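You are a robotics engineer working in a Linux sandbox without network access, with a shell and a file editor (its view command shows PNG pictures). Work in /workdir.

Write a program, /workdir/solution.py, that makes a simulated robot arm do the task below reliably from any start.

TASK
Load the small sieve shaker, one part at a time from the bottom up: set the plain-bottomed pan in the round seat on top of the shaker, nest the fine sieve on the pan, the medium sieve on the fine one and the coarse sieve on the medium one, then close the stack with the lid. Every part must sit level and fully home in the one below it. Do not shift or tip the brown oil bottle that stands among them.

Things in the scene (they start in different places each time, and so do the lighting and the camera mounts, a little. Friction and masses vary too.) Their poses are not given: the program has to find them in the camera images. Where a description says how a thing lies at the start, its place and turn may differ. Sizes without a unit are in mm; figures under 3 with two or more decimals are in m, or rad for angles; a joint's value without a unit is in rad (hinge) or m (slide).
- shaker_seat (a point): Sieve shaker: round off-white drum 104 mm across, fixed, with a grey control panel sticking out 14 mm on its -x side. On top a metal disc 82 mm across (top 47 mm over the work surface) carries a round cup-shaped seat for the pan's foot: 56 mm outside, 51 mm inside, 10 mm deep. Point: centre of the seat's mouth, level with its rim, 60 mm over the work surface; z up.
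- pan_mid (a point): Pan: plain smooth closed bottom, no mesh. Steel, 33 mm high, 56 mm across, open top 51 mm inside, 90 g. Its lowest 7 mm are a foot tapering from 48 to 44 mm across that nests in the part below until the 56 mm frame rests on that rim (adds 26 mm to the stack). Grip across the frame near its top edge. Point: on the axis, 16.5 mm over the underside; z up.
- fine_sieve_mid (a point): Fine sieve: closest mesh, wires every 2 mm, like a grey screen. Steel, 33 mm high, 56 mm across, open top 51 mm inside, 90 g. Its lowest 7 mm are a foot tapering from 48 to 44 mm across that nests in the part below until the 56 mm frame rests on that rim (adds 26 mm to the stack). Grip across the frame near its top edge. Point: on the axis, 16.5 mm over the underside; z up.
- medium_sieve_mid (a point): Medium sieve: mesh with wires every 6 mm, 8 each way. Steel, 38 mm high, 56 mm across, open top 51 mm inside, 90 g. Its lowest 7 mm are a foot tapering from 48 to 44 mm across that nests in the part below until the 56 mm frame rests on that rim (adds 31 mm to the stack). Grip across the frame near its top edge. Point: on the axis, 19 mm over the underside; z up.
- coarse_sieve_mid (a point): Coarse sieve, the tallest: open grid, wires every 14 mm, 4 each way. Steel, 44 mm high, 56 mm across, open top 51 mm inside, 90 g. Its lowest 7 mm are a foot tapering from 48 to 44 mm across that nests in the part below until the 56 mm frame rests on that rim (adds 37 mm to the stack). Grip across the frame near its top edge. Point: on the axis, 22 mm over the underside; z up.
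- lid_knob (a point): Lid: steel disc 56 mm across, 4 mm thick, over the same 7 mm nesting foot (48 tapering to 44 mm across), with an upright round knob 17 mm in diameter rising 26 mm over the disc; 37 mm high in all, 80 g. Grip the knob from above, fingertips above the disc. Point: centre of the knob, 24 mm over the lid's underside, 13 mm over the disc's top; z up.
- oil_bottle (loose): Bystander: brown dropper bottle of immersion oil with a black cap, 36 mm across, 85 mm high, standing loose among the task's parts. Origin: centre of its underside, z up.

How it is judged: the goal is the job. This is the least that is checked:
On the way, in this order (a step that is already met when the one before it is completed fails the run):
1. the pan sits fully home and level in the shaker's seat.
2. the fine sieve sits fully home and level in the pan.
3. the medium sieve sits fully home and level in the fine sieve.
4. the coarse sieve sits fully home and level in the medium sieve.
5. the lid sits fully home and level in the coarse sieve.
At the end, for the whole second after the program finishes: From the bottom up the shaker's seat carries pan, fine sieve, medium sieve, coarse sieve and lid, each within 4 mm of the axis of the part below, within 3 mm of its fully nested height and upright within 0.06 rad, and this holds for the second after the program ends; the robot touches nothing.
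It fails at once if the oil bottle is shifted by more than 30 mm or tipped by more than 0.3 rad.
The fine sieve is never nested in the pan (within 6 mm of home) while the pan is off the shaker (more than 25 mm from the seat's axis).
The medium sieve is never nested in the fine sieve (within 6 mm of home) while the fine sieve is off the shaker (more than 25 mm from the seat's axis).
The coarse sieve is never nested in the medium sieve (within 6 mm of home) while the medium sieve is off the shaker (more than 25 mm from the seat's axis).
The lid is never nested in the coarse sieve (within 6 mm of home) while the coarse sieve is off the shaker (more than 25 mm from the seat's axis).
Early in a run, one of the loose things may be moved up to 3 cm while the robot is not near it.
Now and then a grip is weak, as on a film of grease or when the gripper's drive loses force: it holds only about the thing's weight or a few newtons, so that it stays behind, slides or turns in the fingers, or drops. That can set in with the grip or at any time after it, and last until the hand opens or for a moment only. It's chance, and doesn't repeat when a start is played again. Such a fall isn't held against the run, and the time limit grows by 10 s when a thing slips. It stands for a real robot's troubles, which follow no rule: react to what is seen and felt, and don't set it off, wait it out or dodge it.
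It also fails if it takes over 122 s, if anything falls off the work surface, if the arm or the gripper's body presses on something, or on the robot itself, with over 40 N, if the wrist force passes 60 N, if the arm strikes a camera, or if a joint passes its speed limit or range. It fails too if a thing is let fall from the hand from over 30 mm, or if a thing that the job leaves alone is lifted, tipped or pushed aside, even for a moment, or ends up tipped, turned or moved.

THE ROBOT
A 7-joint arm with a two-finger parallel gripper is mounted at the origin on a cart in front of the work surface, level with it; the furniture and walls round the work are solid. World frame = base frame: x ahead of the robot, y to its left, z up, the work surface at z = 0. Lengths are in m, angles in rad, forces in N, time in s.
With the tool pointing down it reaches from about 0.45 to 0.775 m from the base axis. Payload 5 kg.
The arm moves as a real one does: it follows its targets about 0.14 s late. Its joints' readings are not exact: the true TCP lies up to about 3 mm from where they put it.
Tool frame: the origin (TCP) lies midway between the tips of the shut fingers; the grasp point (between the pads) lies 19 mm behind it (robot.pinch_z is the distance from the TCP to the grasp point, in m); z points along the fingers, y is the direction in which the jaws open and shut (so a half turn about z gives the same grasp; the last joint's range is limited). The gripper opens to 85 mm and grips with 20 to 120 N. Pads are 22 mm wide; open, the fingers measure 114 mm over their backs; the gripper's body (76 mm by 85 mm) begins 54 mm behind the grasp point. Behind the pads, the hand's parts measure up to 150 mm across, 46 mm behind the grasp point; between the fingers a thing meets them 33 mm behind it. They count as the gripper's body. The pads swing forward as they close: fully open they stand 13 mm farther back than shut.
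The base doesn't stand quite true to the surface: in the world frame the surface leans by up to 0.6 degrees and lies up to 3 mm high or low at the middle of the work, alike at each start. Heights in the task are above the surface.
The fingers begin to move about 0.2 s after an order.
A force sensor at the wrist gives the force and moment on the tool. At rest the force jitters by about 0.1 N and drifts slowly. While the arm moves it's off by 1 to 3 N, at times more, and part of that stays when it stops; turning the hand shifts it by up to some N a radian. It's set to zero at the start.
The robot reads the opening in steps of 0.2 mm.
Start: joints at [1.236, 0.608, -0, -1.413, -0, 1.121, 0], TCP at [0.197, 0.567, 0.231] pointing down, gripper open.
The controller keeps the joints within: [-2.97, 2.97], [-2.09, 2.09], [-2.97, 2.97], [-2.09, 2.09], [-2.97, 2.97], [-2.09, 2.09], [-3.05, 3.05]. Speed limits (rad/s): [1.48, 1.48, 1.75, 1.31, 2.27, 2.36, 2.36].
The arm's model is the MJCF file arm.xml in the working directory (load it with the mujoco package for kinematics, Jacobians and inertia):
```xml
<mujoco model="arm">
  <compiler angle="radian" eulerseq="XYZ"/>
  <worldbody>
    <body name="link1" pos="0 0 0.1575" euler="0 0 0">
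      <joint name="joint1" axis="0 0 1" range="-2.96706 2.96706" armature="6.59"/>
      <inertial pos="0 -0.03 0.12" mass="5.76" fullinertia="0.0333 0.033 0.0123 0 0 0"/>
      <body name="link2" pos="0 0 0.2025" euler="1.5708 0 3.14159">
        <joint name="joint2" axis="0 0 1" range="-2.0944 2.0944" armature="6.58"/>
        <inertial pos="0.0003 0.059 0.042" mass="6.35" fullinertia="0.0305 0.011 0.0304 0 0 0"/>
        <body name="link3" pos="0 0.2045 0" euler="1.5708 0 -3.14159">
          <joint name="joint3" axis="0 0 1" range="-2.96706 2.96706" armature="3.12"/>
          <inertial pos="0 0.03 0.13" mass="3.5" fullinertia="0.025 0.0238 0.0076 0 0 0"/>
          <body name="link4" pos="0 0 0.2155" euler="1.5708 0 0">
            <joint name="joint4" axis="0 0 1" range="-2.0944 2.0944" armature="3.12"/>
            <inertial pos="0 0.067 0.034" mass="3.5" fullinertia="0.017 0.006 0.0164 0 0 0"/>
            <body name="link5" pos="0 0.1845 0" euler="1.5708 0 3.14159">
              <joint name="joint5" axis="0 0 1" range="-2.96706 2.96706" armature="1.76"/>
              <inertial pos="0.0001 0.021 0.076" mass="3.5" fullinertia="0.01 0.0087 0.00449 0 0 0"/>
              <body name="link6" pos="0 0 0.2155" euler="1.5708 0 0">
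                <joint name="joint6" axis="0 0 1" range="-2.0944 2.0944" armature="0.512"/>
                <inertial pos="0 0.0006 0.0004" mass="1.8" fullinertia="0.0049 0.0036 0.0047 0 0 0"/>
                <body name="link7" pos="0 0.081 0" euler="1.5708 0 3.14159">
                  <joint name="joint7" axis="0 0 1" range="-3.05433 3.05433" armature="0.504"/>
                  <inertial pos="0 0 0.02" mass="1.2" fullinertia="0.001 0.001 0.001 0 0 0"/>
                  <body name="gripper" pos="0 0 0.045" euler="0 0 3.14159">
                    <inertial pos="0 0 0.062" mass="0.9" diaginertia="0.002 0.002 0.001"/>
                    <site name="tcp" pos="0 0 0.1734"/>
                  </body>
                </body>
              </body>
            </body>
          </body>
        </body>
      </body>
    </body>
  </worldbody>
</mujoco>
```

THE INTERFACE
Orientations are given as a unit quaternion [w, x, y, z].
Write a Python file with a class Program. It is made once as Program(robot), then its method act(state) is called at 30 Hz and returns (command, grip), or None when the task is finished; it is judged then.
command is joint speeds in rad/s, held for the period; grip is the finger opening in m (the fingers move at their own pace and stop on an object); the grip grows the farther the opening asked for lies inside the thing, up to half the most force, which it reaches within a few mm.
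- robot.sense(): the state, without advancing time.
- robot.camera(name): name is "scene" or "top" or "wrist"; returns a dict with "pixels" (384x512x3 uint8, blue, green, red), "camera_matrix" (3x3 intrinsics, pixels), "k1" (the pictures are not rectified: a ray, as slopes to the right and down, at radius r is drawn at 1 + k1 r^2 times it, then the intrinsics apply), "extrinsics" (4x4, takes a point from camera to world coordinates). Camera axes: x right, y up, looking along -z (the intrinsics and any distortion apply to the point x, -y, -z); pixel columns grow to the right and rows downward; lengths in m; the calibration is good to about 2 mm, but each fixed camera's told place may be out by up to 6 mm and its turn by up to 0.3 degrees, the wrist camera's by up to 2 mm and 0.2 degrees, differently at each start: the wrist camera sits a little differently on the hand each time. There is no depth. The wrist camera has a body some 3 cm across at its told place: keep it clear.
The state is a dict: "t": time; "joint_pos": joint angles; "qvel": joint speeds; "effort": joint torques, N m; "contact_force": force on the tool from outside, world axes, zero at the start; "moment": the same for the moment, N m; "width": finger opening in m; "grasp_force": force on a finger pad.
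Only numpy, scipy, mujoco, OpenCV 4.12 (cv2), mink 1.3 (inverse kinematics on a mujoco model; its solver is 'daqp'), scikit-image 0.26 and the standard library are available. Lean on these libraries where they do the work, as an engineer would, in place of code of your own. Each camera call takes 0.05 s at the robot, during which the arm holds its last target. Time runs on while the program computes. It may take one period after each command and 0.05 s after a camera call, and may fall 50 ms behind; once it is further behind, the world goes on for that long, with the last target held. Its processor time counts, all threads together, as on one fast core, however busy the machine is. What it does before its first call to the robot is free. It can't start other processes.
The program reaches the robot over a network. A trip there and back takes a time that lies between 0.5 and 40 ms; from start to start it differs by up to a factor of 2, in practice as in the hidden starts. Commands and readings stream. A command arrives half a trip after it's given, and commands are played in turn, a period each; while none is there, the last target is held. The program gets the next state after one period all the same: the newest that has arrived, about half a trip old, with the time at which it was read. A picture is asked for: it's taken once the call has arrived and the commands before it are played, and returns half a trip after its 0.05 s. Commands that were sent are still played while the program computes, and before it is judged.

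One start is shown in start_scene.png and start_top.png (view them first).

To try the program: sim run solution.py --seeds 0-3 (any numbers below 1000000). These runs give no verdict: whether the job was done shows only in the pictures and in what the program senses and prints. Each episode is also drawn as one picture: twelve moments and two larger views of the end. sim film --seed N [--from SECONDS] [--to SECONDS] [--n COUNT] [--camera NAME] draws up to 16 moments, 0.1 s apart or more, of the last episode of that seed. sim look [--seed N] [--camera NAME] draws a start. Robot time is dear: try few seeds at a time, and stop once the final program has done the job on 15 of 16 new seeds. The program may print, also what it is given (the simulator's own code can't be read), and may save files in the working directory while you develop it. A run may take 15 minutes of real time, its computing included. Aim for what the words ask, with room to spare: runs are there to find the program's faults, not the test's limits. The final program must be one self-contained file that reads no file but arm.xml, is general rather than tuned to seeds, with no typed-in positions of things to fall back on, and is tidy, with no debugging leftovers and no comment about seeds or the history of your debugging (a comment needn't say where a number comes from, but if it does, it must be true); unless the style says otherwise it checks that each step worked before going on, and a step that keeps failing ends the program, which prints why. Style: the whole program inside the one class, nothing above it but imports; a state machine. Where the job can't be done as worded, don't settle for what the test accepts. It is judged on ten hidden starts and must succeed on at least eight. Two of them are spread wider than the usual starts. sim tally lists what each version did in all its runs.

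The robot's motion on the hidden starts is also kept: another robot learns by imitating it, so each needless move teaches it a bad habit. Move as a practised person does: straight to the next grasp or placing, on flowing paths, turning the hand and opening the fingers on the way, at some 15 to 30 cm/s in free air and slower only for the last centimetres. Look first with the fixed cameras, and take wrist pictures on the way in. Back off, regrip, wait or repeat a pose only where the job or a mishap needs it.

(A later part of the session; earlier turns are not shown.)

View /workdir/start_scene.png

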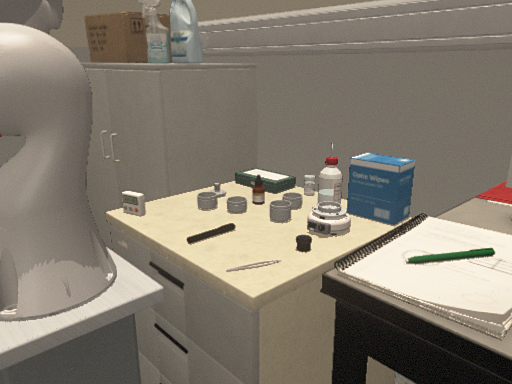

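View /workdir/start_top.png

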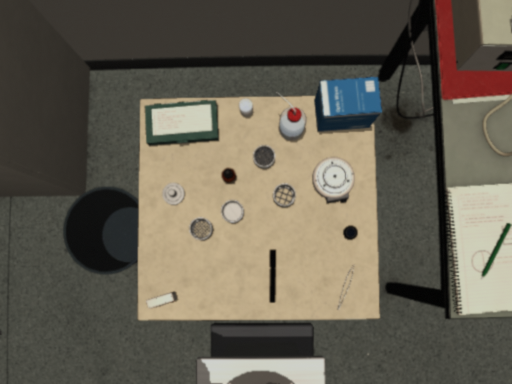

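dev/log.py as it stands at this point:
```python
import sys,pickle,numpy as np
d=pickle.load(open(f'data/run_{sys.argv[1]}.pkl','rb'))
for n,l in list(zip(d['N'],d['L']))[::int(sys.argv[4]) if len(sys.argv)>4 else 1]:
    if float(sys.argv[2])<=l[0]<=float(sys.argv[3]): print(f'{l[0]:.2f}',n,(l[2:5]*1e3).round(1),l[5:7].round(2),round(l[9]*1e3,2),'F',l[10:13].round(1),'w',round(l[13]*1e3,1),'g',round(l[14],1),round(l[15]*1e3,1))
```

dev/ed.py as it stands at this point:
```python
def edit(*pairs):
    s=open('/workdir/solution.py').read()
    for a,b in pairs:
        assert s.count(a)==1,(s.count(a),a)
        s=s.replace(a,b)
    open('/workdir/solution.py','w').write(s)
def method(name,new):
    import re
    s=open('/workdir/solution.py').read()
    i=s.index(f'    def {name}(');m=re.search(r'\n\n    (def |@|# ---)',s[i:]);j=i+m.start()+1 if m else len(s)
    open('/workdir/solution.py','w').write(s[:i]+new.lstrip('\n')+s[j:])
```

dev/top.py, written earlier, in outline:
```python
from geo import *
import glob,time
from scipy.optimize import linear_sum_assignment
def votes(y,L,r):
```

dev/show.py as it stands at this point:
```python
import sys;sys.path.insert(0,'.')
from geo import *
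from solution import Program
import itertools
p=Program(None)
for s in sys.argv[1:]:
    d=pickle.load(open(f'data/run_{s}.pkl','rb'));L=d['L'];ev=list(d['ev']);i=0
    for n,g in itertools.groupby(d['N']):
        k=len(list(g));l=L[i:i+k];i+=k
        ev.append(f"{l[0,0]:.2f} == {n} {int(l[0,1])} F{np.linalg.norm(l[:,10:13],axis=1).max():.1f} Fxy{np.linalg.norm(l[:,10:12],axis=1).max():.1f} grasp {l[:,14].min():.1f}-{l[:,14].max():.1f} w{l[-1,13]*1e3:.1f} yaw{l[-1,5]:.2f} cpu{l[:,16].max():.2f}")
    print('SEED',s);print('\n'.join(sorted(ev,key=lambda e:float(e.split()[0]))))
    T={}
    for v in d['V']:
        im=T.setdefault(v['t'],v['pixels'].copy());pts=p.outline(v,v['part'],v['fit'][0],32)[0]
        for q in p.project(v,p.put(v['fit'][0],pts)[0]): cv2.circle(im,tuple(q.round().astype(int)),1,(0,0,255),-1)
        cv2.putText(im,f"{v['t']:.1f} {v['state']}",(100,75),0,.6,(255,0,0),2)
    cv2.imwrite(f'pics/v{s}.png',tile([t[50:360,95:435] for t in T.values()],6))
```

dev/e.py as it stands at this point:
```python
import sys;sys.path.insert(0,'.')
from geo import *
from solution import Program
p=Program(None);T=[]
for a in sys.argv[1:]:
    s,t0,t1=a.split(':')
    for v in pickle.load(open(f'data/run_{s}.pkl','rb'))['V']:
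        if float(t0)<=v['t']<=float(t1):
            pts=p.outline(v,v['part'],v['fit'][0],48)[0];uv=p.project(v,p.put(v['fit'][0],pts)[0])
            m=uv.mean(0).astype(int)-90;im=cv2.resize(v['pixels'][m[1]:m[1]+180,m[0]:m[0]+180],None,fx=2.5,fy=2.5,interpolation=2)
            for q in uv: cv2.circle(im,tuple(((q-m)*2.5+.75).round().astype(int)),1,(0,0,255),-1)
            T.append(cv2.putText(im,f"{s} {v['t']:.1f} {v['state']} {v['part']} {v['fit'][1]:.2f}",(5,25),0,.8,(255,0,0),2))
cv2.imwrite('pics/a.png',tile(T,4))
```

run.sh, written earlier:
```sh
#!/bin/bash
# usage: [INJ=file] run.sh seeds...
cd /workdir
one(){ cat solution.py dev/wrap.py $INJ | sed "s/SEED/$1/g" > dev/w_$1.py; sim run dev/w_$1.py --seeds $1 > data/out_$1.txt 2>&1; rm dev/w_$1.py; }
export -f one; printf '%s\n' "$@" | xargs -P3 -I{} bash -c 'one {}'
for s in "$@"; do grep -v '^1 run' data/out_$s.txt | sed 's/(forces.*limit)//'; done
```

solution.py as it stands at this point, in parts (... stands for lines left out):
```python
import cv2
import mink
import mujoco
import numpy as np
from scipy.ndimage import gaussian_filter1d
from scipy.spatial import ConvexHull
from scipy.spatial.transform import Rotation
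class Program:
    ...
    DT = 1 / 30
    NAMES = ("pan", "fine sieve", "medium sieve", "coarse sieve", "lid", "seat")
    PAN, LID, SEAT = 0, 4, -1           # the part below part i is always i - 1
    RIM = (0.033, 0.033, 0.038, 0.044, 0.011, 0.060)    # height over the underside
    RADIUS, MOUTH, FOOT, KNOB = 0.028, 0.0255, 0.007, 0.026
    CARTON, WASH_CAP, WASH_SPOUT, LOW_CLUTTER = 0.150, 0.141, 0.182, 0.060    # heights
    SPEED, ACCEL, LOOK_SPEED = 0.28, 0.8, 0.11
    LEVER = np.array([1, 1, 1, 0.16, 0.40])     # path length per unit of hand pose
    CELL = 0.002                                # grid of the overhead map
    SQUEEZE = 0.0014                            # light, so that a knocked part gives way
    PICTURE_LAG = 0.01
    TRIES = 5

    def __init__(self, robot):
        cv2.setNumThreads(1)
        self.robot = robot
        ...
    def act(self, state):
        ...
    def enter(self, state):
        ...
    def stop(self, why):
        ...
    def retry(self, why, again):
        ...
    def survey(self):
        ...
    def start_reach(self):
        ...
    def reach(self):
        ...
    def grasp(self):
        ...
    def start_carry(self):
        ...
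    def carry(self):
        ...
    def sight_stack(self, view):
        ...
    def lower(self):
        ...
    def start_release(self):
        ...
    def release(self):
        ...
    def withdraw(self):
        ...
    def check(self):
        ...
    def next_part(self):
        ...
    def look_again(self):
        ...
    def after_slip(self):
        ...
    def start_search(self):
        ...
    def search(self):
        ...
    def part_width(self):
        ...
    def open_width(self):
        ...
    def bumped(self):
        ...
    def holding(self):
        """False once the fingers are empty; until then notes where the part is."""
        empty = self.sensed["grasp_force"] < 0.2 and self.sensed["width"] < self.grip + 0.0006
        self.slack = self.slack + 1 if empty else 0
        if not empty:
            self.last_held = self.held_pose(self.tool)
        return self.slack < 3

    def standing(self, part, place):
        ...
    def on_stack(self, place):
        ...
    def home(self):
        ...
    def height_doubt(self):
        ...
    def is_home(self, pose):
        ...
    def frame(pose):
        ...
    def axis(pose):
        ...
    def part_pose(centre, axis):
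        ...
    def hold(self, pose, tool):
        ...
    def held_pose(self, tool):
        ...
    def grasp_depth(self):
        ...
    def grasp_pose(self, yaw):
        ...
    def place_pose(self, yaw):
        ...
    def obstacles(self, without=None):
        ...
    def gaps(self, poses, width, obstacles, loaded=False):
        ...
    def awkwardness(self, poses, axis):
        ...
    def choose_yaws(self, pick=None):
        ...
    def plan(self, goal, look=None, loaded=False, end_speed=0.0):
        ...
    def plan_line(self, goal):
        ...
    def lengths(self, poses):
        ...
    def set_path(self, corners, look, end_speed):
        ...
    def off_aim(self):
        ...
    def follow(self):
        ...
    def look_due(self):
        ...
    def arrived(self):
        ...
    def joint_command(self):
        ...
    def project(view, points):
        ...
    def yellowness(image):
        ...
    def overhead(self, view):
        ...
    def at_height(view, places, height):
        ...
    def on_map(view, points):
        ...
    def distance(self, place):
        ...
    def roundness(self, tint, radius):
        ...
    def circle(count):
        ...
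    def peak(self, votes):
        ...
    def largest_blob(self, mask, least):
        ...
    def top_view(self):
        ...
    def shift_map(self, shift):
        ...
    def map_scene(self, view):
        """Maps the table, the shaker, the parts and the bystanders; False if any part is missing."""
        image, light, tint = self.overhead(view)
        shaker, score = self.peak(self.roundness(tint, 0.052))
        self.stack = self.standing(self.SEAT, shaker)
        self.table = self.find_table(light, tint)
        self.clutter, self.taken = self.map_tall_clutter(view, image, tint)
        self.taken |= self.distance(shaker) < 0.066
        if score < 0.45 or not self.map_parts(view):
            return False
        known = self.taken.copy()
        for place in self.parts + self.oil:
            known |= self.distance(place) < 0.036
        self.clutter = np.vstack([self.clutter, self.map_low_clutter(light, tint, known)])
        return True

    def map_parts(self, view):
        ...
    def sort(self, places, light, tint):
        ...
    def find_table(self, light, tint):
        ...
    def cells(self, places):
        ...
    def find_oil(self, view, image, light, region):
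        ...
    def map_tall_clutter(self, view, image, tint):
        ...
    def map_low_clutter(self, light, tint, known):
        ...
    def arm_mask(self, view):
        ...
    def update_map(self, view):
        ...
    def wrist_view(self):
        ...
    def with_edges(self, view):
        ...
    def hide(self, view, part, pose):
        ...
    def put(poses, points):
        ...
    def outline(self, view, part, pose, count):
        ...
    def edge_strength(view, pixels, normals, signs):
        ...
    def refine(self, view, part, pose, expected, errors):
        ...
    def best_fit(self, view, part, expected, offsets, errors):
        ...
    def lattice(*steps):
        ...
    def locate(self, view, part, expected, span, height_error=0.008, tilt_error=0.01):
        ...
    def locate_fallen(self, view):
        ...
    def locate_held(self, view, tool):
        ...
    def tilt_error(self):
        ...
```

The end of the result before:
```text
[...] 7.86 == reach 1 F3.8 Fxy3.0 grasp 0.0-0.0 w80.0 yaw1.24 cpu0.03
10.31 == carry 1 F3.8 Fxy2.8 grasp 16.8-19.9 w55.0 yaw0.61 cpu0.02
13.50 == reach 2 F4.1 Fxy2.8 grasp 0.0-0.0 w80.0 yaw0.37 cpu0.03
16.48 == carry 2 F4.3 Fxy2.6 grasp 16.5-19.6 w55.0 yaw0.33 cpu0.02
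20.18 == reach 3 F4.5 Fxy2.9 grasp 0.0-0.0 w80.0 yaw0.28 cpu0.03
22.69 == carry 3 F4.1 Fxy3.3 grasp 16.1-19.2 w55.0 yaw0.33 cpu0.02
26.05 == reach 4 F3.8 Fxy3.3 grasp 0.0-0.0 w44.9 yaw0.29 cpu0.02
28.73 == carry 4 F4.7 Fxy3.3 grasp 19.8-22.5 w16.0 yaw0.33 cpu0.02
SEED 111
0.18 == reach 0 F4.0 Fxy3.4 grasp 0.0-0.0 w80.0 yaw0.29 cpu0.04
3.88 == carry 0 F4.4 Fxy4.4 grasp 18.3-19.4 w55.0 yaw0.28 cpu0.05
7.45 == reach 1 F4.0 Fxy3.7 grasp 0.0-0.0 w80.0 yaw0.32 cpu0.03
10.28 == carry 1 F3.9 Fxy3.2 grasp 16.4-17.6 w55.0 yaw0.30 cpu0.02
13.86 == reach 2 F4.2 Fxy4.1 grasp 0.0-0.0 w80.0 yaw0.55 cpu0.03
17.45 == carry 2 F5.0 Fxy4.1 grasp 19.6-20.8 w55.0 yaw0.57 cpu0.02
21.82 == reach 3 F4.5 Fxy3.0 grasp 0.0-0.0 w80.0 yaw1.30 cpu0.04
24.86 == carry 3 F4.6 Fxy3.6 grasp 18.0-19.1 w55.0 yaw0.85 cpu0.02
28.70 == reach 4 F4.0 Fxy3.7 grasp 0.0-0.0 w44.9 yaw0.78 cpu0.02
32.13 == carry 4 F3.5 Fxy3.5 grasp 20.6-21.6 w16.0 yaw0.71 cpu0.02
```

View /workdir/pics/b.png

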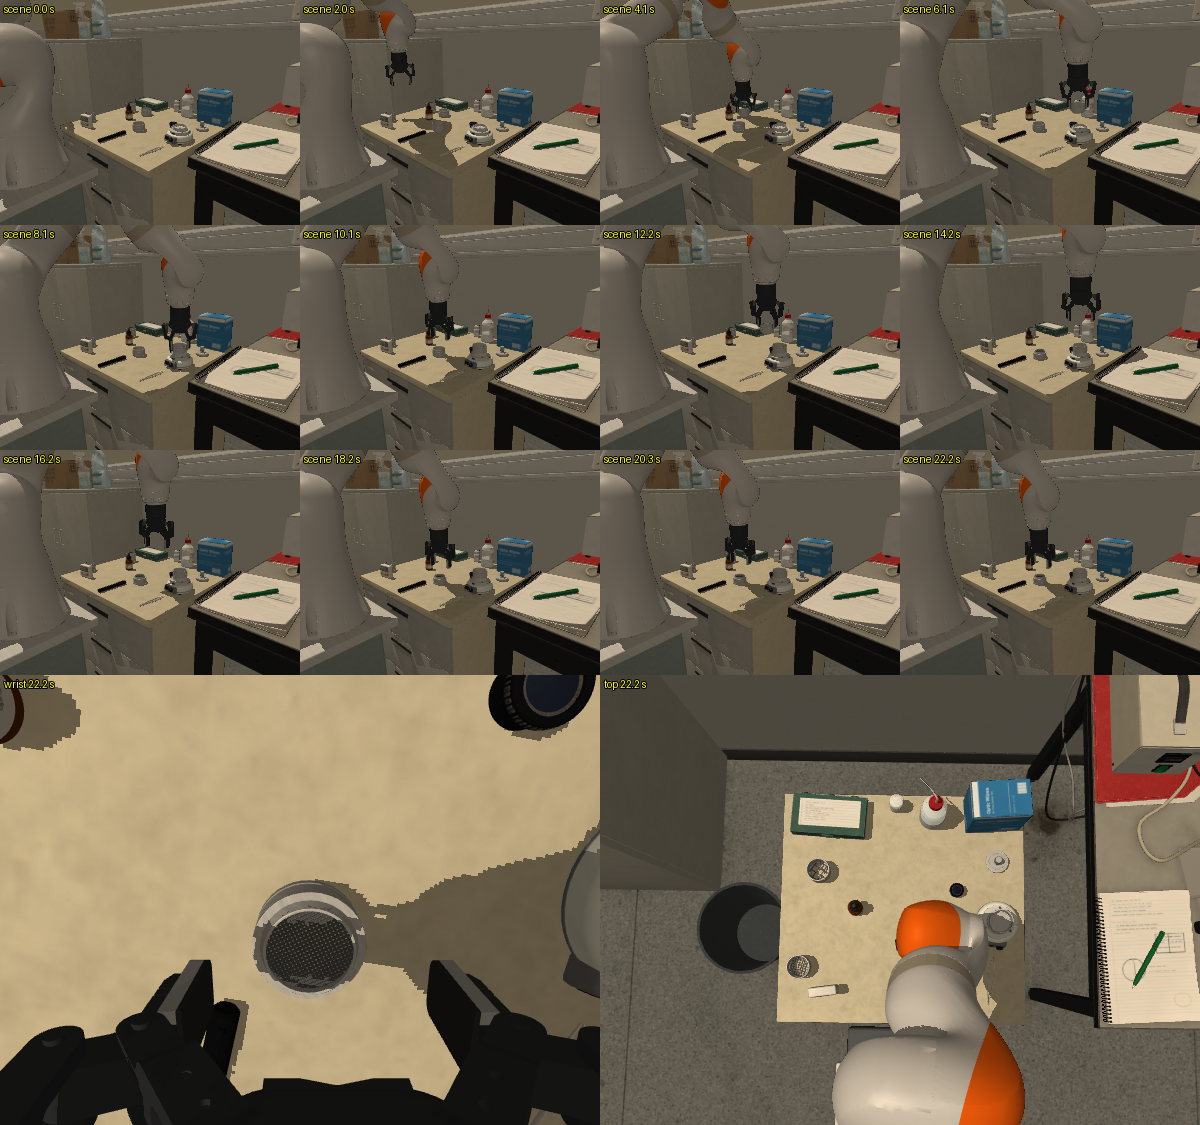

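```bash
cd /workdir; p=$(sim film --seed 51 --from 6.1 --to 6.92 --n 9 --camera wrist | grep -o '/workdir.*png'); cp $p pics/a.png; p=$(sim film --seed 52 --from 28.8 --to 29.62 --n 9 --camera wrist | grep -o '/workdir.*png'); cp $p pics/b.png; python dev/log.py 53 42.2 43.2; python dev/log.py 40 4.1 4.8
```

View /workdir/pics/a.png

View /workdir/pics/b.png

```text
42.20 carry [616.1  16.7 219.5] [0.86 0.  ] 238.97 F [ 0.5 -0.9  1.4] w 16.0 g 21.9 15.6
42.33 carry [616.   16.3 215.9] [0.86 0.  ] 228.01 F [ 1.1  0.4 -2.2] w 16.0 g 21.9 15.6
42.37 carry [615.9  16.  212.2] [0.86 0.  ] 226.14 F [ 0.5  0.6 -2.2] w 16.0 g 21.9 15.6
42.40 carry [615.8  15.8 208.6] [0.86 0.  ] 224.84 F [0.7 0.6 0.1] w 16.0 g 21.9 15.6
42.43 carry [615.7  15.7 205.5] [0.86 0.  ] 223.39 F [0.5 1.3 0.5] w 16.0 g 21.9 15.6
42.47 carry [615.6  15.6 202.9] [0.86 0.  ] 221.33 F [0.7 1.7 0.6] w 16.0 g 21.9 15.6
42.50 carry [615.6  15.5 200.7] [0.86 0.  ] 218.67 F [0.6 0.1 0.6] w 16.0 g 21.9 15.6
42.53 carry [615.5  15.5 199.1] [0.86 0.  ] 215.69 F [ 1.2  0.5 -0.9] w 16.0 g 21.9 15.6
42.57 carry [615.5  15.4 197.9] [0.86 0.  ] 212.56 F [ 1.5  0.1 -1.7] w 16.0 g 21.9 15.6
42.60 carry [615.4  15.4 196.9] [0.86 0.  ] 209.51 F [ 1.2  0.6 -1.6] w 16.0 g 21.9 15.6
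42.63 lower [615.4  15.4 195.9] [0.86 0.  ] 206.69 F [ 0.4 -0.  -2.7] w 16.0 g 21.9 15.6
42.67 lower [615.4  15.4 194.9] [0.86 0.  ] 204.2 F [ 0.4 -0.7 -0.6] w 17.5 g 0.0 15.6
42.70 lower [615.4  15.4 194. ] [0.86 0.  ] 202.13 F [ 0.2  0.1 -0.6] w 18.0 g 0.0 15.6
42.73 lower [615.4  15.4 193.2] [0.86 0.  ] 200.36 F [ 0.6 -0.5 -0.4] w 18.0 g 0.0 15.6
42.77 lower [615.4  15.4 192.4] [0.86 0.  ] 198.88 F [0.8 0.8 0.5] w 18.0 g 0.0 15.6
42.80 lower [615.4  15.4 191.8] [0.86 0.  ] 197.6 F [0.6 0.1 0.3] w 18.0 g 0.0 15.6
42.83 lower [615.4  15.4 191.2] [0.86 0.  ] 196.44 F [ 0.7 -0.2 -0. ] w 18.0 g 0.0 15.6
42.87 lower [615.4  15.4 195.6] [0.86 0.  ] 195.4 F [-0.3 -0.3 16.1] w 16.3 g 11.3 15.6
42.90 carry [615.4  15.4 196.5] [0.86 0.  ] 194.98 F [-0.6  0.2 34.9] w 16.0 g 18.4 15.6
42.93 carry [615.4  15.4 198.3] [0.86 0.  ] 194.71 F [-1.3 -0.4 40.8] w 16.0 g 19.0 15.6
42.97 carry [615.4  15.4 200.9] [0.86 0.  ] 194.42 F [-2.8  0.1 41.4] w 16.0 g 19.6 15.6
43.00 carry [615.4  15.4 204.5] [0.86 0.  ] 194.73 F [-2.1  0.1 28.5] w 16.0 g 18.4 15.6
43.03 carry [615.4  15.4 208.9] [0.86 0.  ] 195.26 F [-1.7  0.2  9.3] w 16.0 g 17.3 15.6
43.07 carry [615.4  15.4 213.1] [0.86 0.  ] 195.9 F [ 0.1  0.4 -2.7] w 16.0 g 16.9 15.6
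43.10 carry [615.4  15.4 216.8] [0.86 0.  ] 197.12 F [-0.1 -0.5 -2.4] w 16.0 g 16.9 15.6
43.13 carry [615.4  15.4 219.9] [0.86 0.  ] 199.1 F [-0.1  0.6 -2. ] w 16.0 g 16.9 15.6
43.17 carry [615.4  15.4 222.6] [0.86 0.  ] 201.82 F [-0.1  0.  -1.5] w 16.0 g 16.9 15.6
43.20 carry [615.4  15.4 224.8] [0.86 0.  ] 205.09 F [-0.2 -0.5 -0.7] w 16.0 g 16.9 15.6
4.12 grasp [630.  103.4   9.8] [0.15 0.  ] 8.0 F [ 0.2 -0.1 -1. ] w 55.4 g 5.1 54.0
4.15 grasp [630.  103.4   9.8] [0.15 0.  ] 8.25 F [ 0.  -0.1 -0.8] w 55.0 g 16.6 54.0
4.18 carry [630.  103.4  10.7] [0.15 0.  ] 8.52 F [ 0.1 -0.3 -1.2] w 54.8 g 29.4 54.0
4.22 carry [630.  103.4  12.5] [0.15 0.  ] 8.81 F [ 0.4 -0.2 -1.1] w 54.6 g 32.5 54.0
4.25 carry [630.  103.4  15.1] [0.15 0.  ] 9.09 F [-0.1 -0.1 -0.8] w 54.6 g 32.7 54.0
4.28 carry [630.  103.4  18.7] [0.15 0.  ] 9.35 F [ 0.2 -0.2 -1.1] w 54.6 g 32.7 54.0
4.32 carry [630.  103.4  23.1] [0.15 0.  ] 9.72 F [ 0.  -0.1 -0.9] w 54.6 g 32.7 54.0
4.35 carry [630.  103.4  28.5] [0.15 0.  ] 10.42 F [ 0.5 -0.2 -1.1] w 54.6 g 32.7 54.0
4.38 carry [630.  103.4  34.7] [0.15 0.  ] 11.65 F [ 1.2 -0.3 -1.5] w 54.6 g 32.4 54.0
4.42 carry [630.  103.4  41.8] [0.15 0.  ] 13.55 F [ 0.8 -0.4 -1.8] w 54.6 g 32.4 54.0
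4.45 carry [630.  103.4  49.8] [0.15 0.  ] 16.21 F [ 0.9  1.7 -1.4] w 54.8 g 24.0 54.0
4.48 carry [630.  103.4  58.3] [0.15 0.  ] 19.69 F [ 0.8  0.6 -0.5] w 55.0 g 12.8 53.0
4.52 carry [630.  103.4  66.3] [0.15 0.  ] 24.0 F [-1.   0.2 -1.2] w 55.0 g 11.9 53.0
4.55 carry [629.7 103.3  73.8] [0.15 0.  ] 29.17 F [-1.2  0.6 -1.3] w 55.0 g 11.0 53.0
4.58 carry [629.3 103.   80.7] [0.15 0.  ] 35.21 F [-0.7 -1.7 -2. ] w 55.0 g 9.8 53.0
4.62 carry [628.4 102.6  87. ] [0.15 0.  ] 42.02 F [ 0.6 -2.  -1.4] w 55.0 g 7.5 53.0
4.65 carry [627.1 101.8  92.7] [0.15 0.  ] 49.35 F [-0.3 -3.5 -0.4] w 54.6 g 0.0 53.0
4.68 carry [625.2 100.8  97.8] [0.15 0.  ] 56.87 F [-0.4 -1.4  1.8] w 54.1 g 0.0 53.0
4.72 carry [625.2 100.8  97.8] [0.15 0.  ] 64.3 F [ 0.7 -0.8  0.9] w 53.9 g 0.0 80.0
4.75 reach [624.4 100.4  98.7] [0.15 0.  ] 71.46 F [ 0.4 -0.5  0.5] w 53.1 g 0.0 80.0
4.78 reach [624.2 100.3 100.4] [0.15 0.  ] 78.17 F [1.7 0.5 0.3] w 53.1 g 0.0 80.0
```

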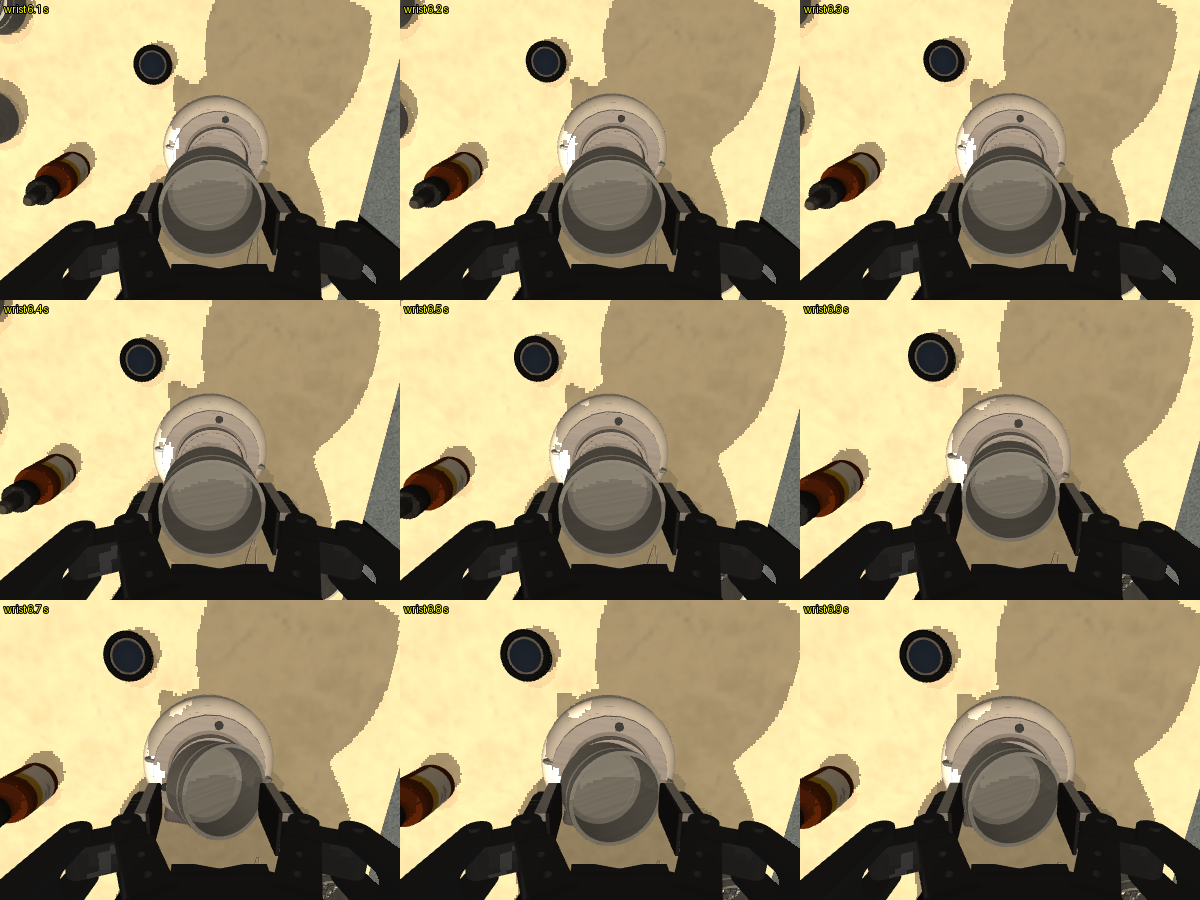

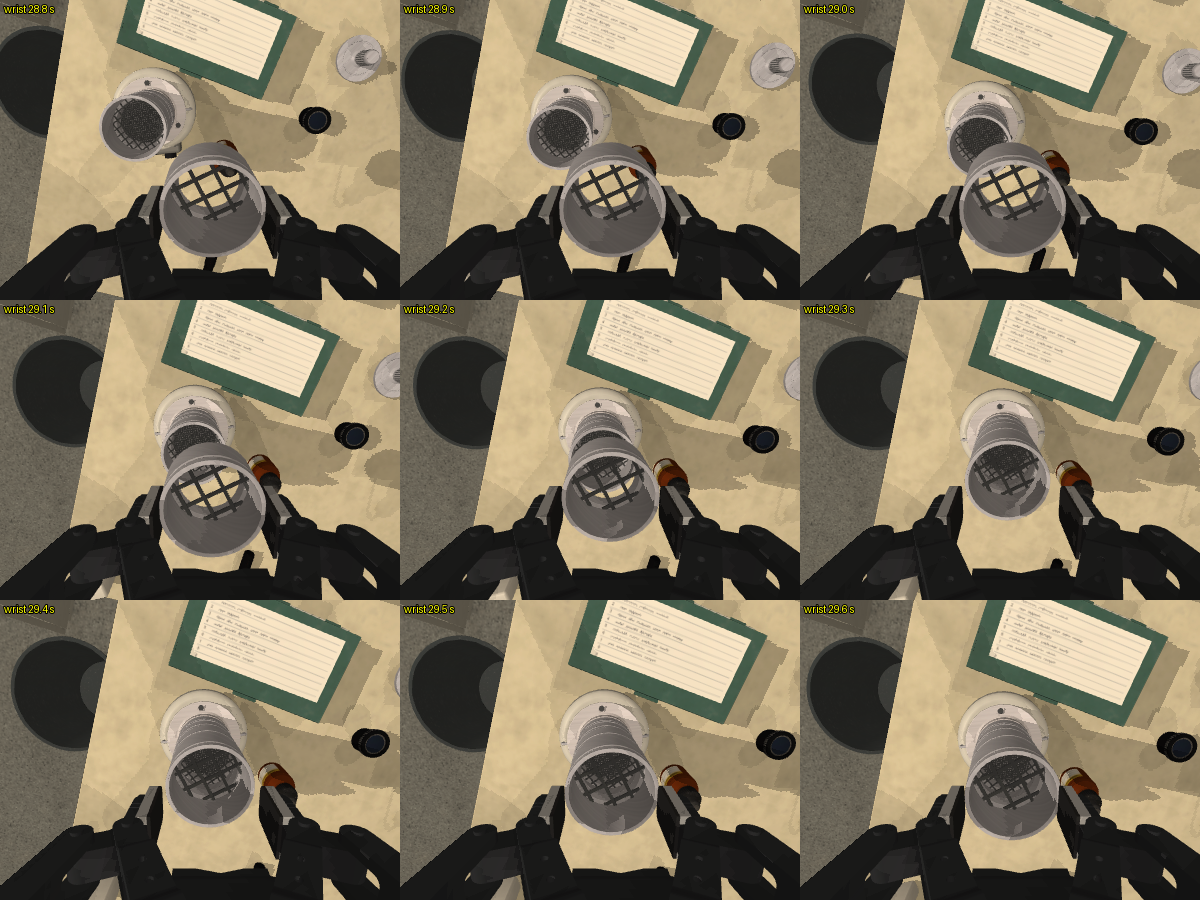

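```bash
cd /workdir/dev; python - <<'E'
from ed import *
edit(('''< 0.2 and self.sensed["width"] < self.grip + 0.0006''','< 0.2'),("self.slack < 3","self.slack < 2"),("SQUEEZE = 0.0014","SQUEEZE = 0.0015"),
('''        again()
''','''        self.pose[2] = max(self.pose[2], self.tool[2, 3])       # take back any descent still to come
        again()
'''),
('''        shaker, score = self.peak(self.roundness(tint, 0.052))
        self.stack = self.standing(self.SEAT, shaker)
''',''),
('''        self.taken |= self.distance(shaker)''','''        steel = cv2.blur(((tint < -0.05) & (light > 0.4) & self.table & ~self.taken).astype(np.float32), (35, 35))
        shaker, score = self.peak(self.roundness(tint, 0.052) * steel)
        self.stack = self.standing(self.SEAT, shaker)
        self.taken |= self.distance(shaker)'''))
E
cd ..; INJ=dev/inj_drop.py dev/run.sh 51 52
for s in $(seq 200 299); do p=$(sim look --seed $s --camera top | cut -d' ' -f2); mv $p data/look/t$s.png; done
cat > dev/margin.py <<'E'
import sys;sys.path.insert(0,'.')
from top import *
from solution import Program
R=[];rows=[]
for k,c in enumerate(D):
    p=Program(None);ok=p.map_scene(c)
    if not ok or not p.oil or not (p.clutter[:,3]==p.CARTON).any() or not (p.clutter[:,3]==p.WASH_SPOUT).any(): print('BAD',k,ok,p.oil,set(p.clutter[:,3]))
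    if not ok: continue
    im,l,t=p.overhead(c);tk=p.map_tall_clutter(c,im,t)[1];v0=p.roundness(t,.052);v=v0*cv2.blur(((t<-.05)&(l>.4)&p.table&~tk).astype(np.float32),(35,35));far=p.distance(p.stack)>.03
    w=p.roundness(t,.0286)*~p.taken;sc=[w[p.distance(q)<.004].max() for q in p.parts]
    for q in p.parts: w[p.distance(q)<.042]=0
    R.append([k,v.max(),v.max()-v[far].max(),v0[~far].max()-v0[far].max(),min(sc),min(sc)-w.max()])
    if k>=96: im=rect(c,.025,.22,.9,-.38,.38);rows.append(np.hstack([im[i-20:i+20,j-20:j+20] for j,i in p.cells(np.array(p.parts)[:,:2])]))
R=np.array(R)
for j in range(1,6): print(R[np.argsort(R[:,j])[:3]][:,[0,j]].ravel())
cv2.imwrite('pics/a.png',cv2.resize(tile(rows,5),None,fx=1.8,fy=1.8))
E
python dev/margin.py
```

View /workdir/pics/a.png

```text
seed 51: ran (37.19 s, 1.72 s of it while the program computed)
  peaks : {'wrist_N': 60.67, 'joint_speed': 0.59}
  printed:
    6.6 s: the pan slipped out of the fingers
    23.8 s: the medium sieve slipped out of the fingers
    31.9 s: the medium sieve caught on the rim below
    33.2 s: the medium sieve caught on the rim below
    34.5 s: the medium sieve caught on the rim below
    35.8 s: the medium sieve caught on the rim below
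    Stopped: the medium sieve caught on the rim below, after 5 earlier mishaps with it
seed 51 drawn, picture: /workdir/pics/film_59_51.png
seed 52: ran (39.91 s, 1.35 s of it while the program computed)
  peaks : {'wrist_N': 13.43, 'joint_speed': 0.62}
  printed:
    12.5 s: the fine sieve slipped out of the fingers
    27.7 s: the coarse sieve slipped out of the fingers
    32.0 s: the lid slipped out of the fingers
    The shaker is loaded.
seed 52 drawn, picture: /workdir/pics/film_58_52.png
[ 8.      0.6441  4.      0.6818 19.      0.7615]
[ 8.      0.0195 85.      0.1625  4.      0.2041]
[ 8.      0.036   4.      0.0529 19.      0.1242]
[16.      0.8432 87.      0.856  85.      0.8628]
[85.      0.2828 16.      0.2831 32.      0.2985]
```

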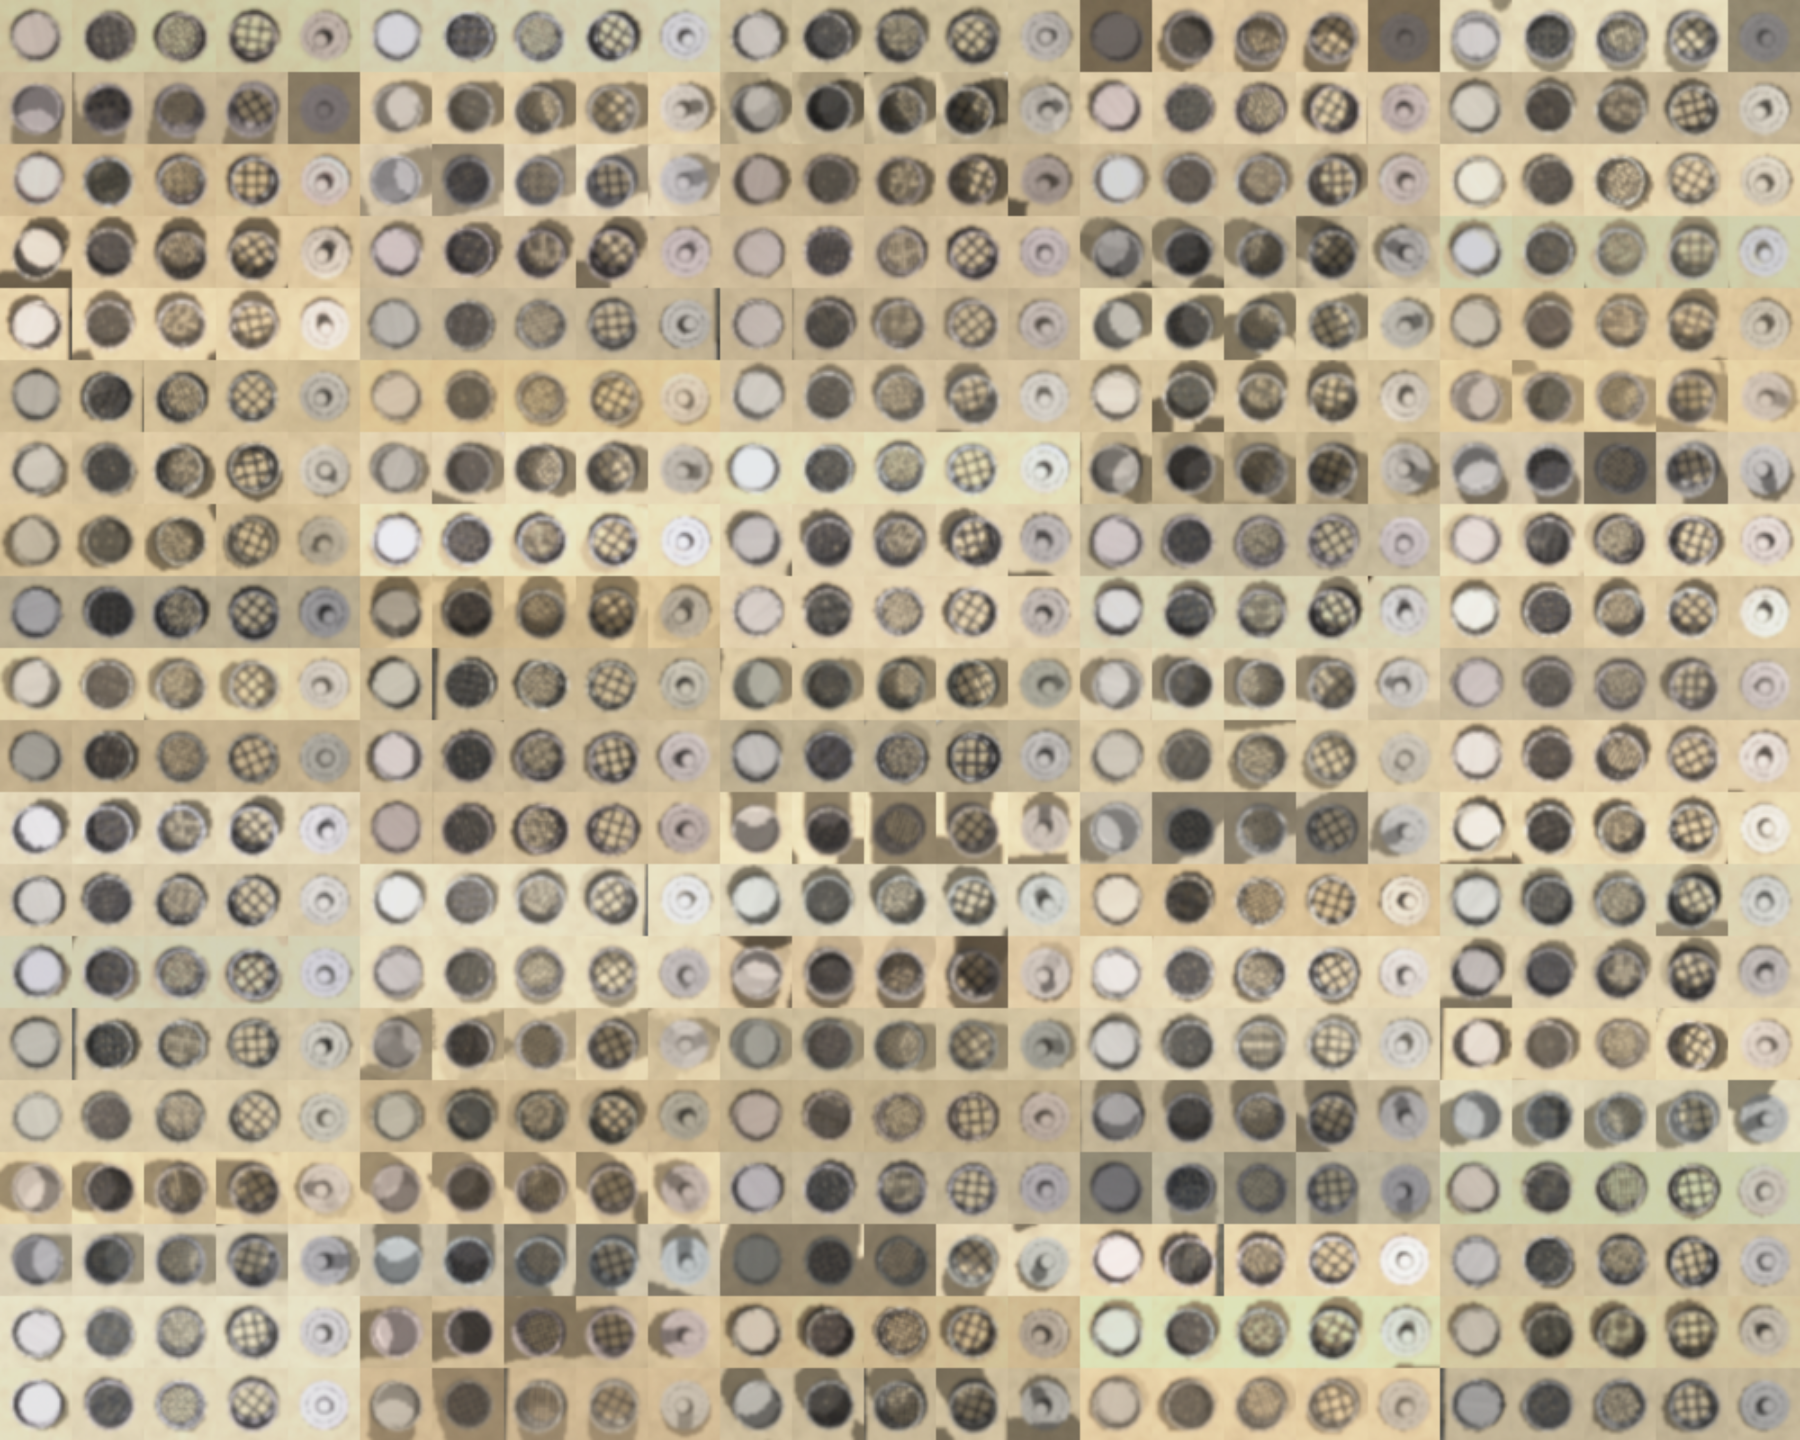

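```bash
cd /workdir; cat > dev/m2.py <<'E'
import sys;sys.path.insert(0,'.')
from top import *
from solution import Program
R=[]
for k,c in enumerate(D):
    p=Program(None);p.map_scene(c);im,l,t=p.overhead(c);tk=p.map_tall_clutter(c,im,t)[1];far=p.distance(p.stack)>.03
    st=cv2.blur(((t<-.05)&(l>.4)&p.table&~tk).astype(np.float32),(35,35));r=[]
    for v in (p.roundness(t,.05)*st,p.roundness(cv2.GaussianBlur(t.clip(-.12,0),(0,0),2),.051)*st,p.roundness(cv2.GaussianBlur(t.clip(-.12,0),(0,0),1),.051)*st):
        r+=[v[~far].max(),v[~far].max()-v[far].max(),-np.linalg.norm(p.peak(v)[0]-p.stack[:2])]
    R.append(r)
print(np.sort(R,0)[:4])
E
python dev/m2.py; python dev/show.py 51 | awk '($1>5&&$1<10)||($1>23&&$1<33.5)'; python dev/e.py 51:6.7:9 51:24:32
```

View /workdir/pics/a.png

```text
[[ 0.7326  0.1463 -0.0113  0.7963  0.265  -0.0063  0.6533  0.1703 -0.0082]
 [ 0.7487  0.2273 -0.0102  0.802   0.267  -0.006   0.7328  0.2781 -0.0063]
 [ 0.7858  0.2557 -0.0102  0.8197  0.2847 -0.0045  0.7555  0.2859 -0.0063]
 [ 0.7919  0.2679 -0.0102  0.825   0.3026 -0.004   0.7597  0.3041 -0.0063]]
6.05 carry fit 0 [0.8, -0.1, -0.2, 4.8, 6.0] 0.79
6.05 carry fit -1 [0.5, -2.6, -2.0, 3.2, 10.6] 0.73
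6.62 == reach 0 F6.6 Fxy3.6 grasp 0.0-1.0 w80.0 yaw-1.20 cpu0.47
7.06 reach fit 0 [2.5, -0.9, 1.2, 4.1, -5.0] 0.44
7.06 reach fit 0 [0.8, -2.6, 0.9, 206.9, 37.7] 0.72
9.09 reach fit 0 [0.5, 1.4, 1.6, 8.3, 5.9] 0.79
9.09 reach fit 0 [0.5, 1.4, 1.5, 17.2, 9.2] 0.79
23.88 == search 2 F4.9 Fxy4.7 grasp 0.0-0.0 w80.0 yaw-1.16 cpu0.03
25.43 == reach 2 F4.8 Fxy4.7 grasp 0.0-0.0 w80.0 yaw-1.74 cpu0.46
27.63 reach fit 2 [-1.7, 0.4, 1.4, -12.6, -0.1] 0.39
27.63 reach fit 2 [-1.5, -1.0, 8.8, -15.5, 9.2] 0.76
28.76 == grasp 2 F1.9 Fxy1.3 grasp 0.0-16.0 w55.0 yaw-1.74 cpu0.02
29.39 == carry 2 F5.5 Fxy4.0 grasp 21.2-21.6 w54.8 yaw-1.20 cpu0.02
31.09 carry fit 2 [-0.1, 0.3, -0.6, 10.7, 11.8] 0.79
31.09 carry fit 1 [-0.2, 0.8, 0.0, 6.3, 1.5] 0.77
31.56 == lower 2 F21.8 Fxy3.3 grasp 21.6-23.8 w55.0 yaw-1.20 cpu0.00
31.93 == carry 2 F58.1 Fxy11.6 grasp 21.6-27.3 w54.8 yaw-1.20 cpu0.02
32.39 carry fit 2 [0.1, -0.1, 0.5, -5.5, -2.7] 0.82
32.39 carry fit 1 [-0.1, 0.2, 0.0, -0.1, -0.3] 0.8
32.85 == lower 2 F35.8 Fxy6.1 grasp 21.6-25.1 w55.0 yaw-1.20 cpu0.00
33.22 == carry 2 F63.0 Fxy10.8 grasp 21.8-27.7 w54.8 yaw-1.20 cpu0.03
```

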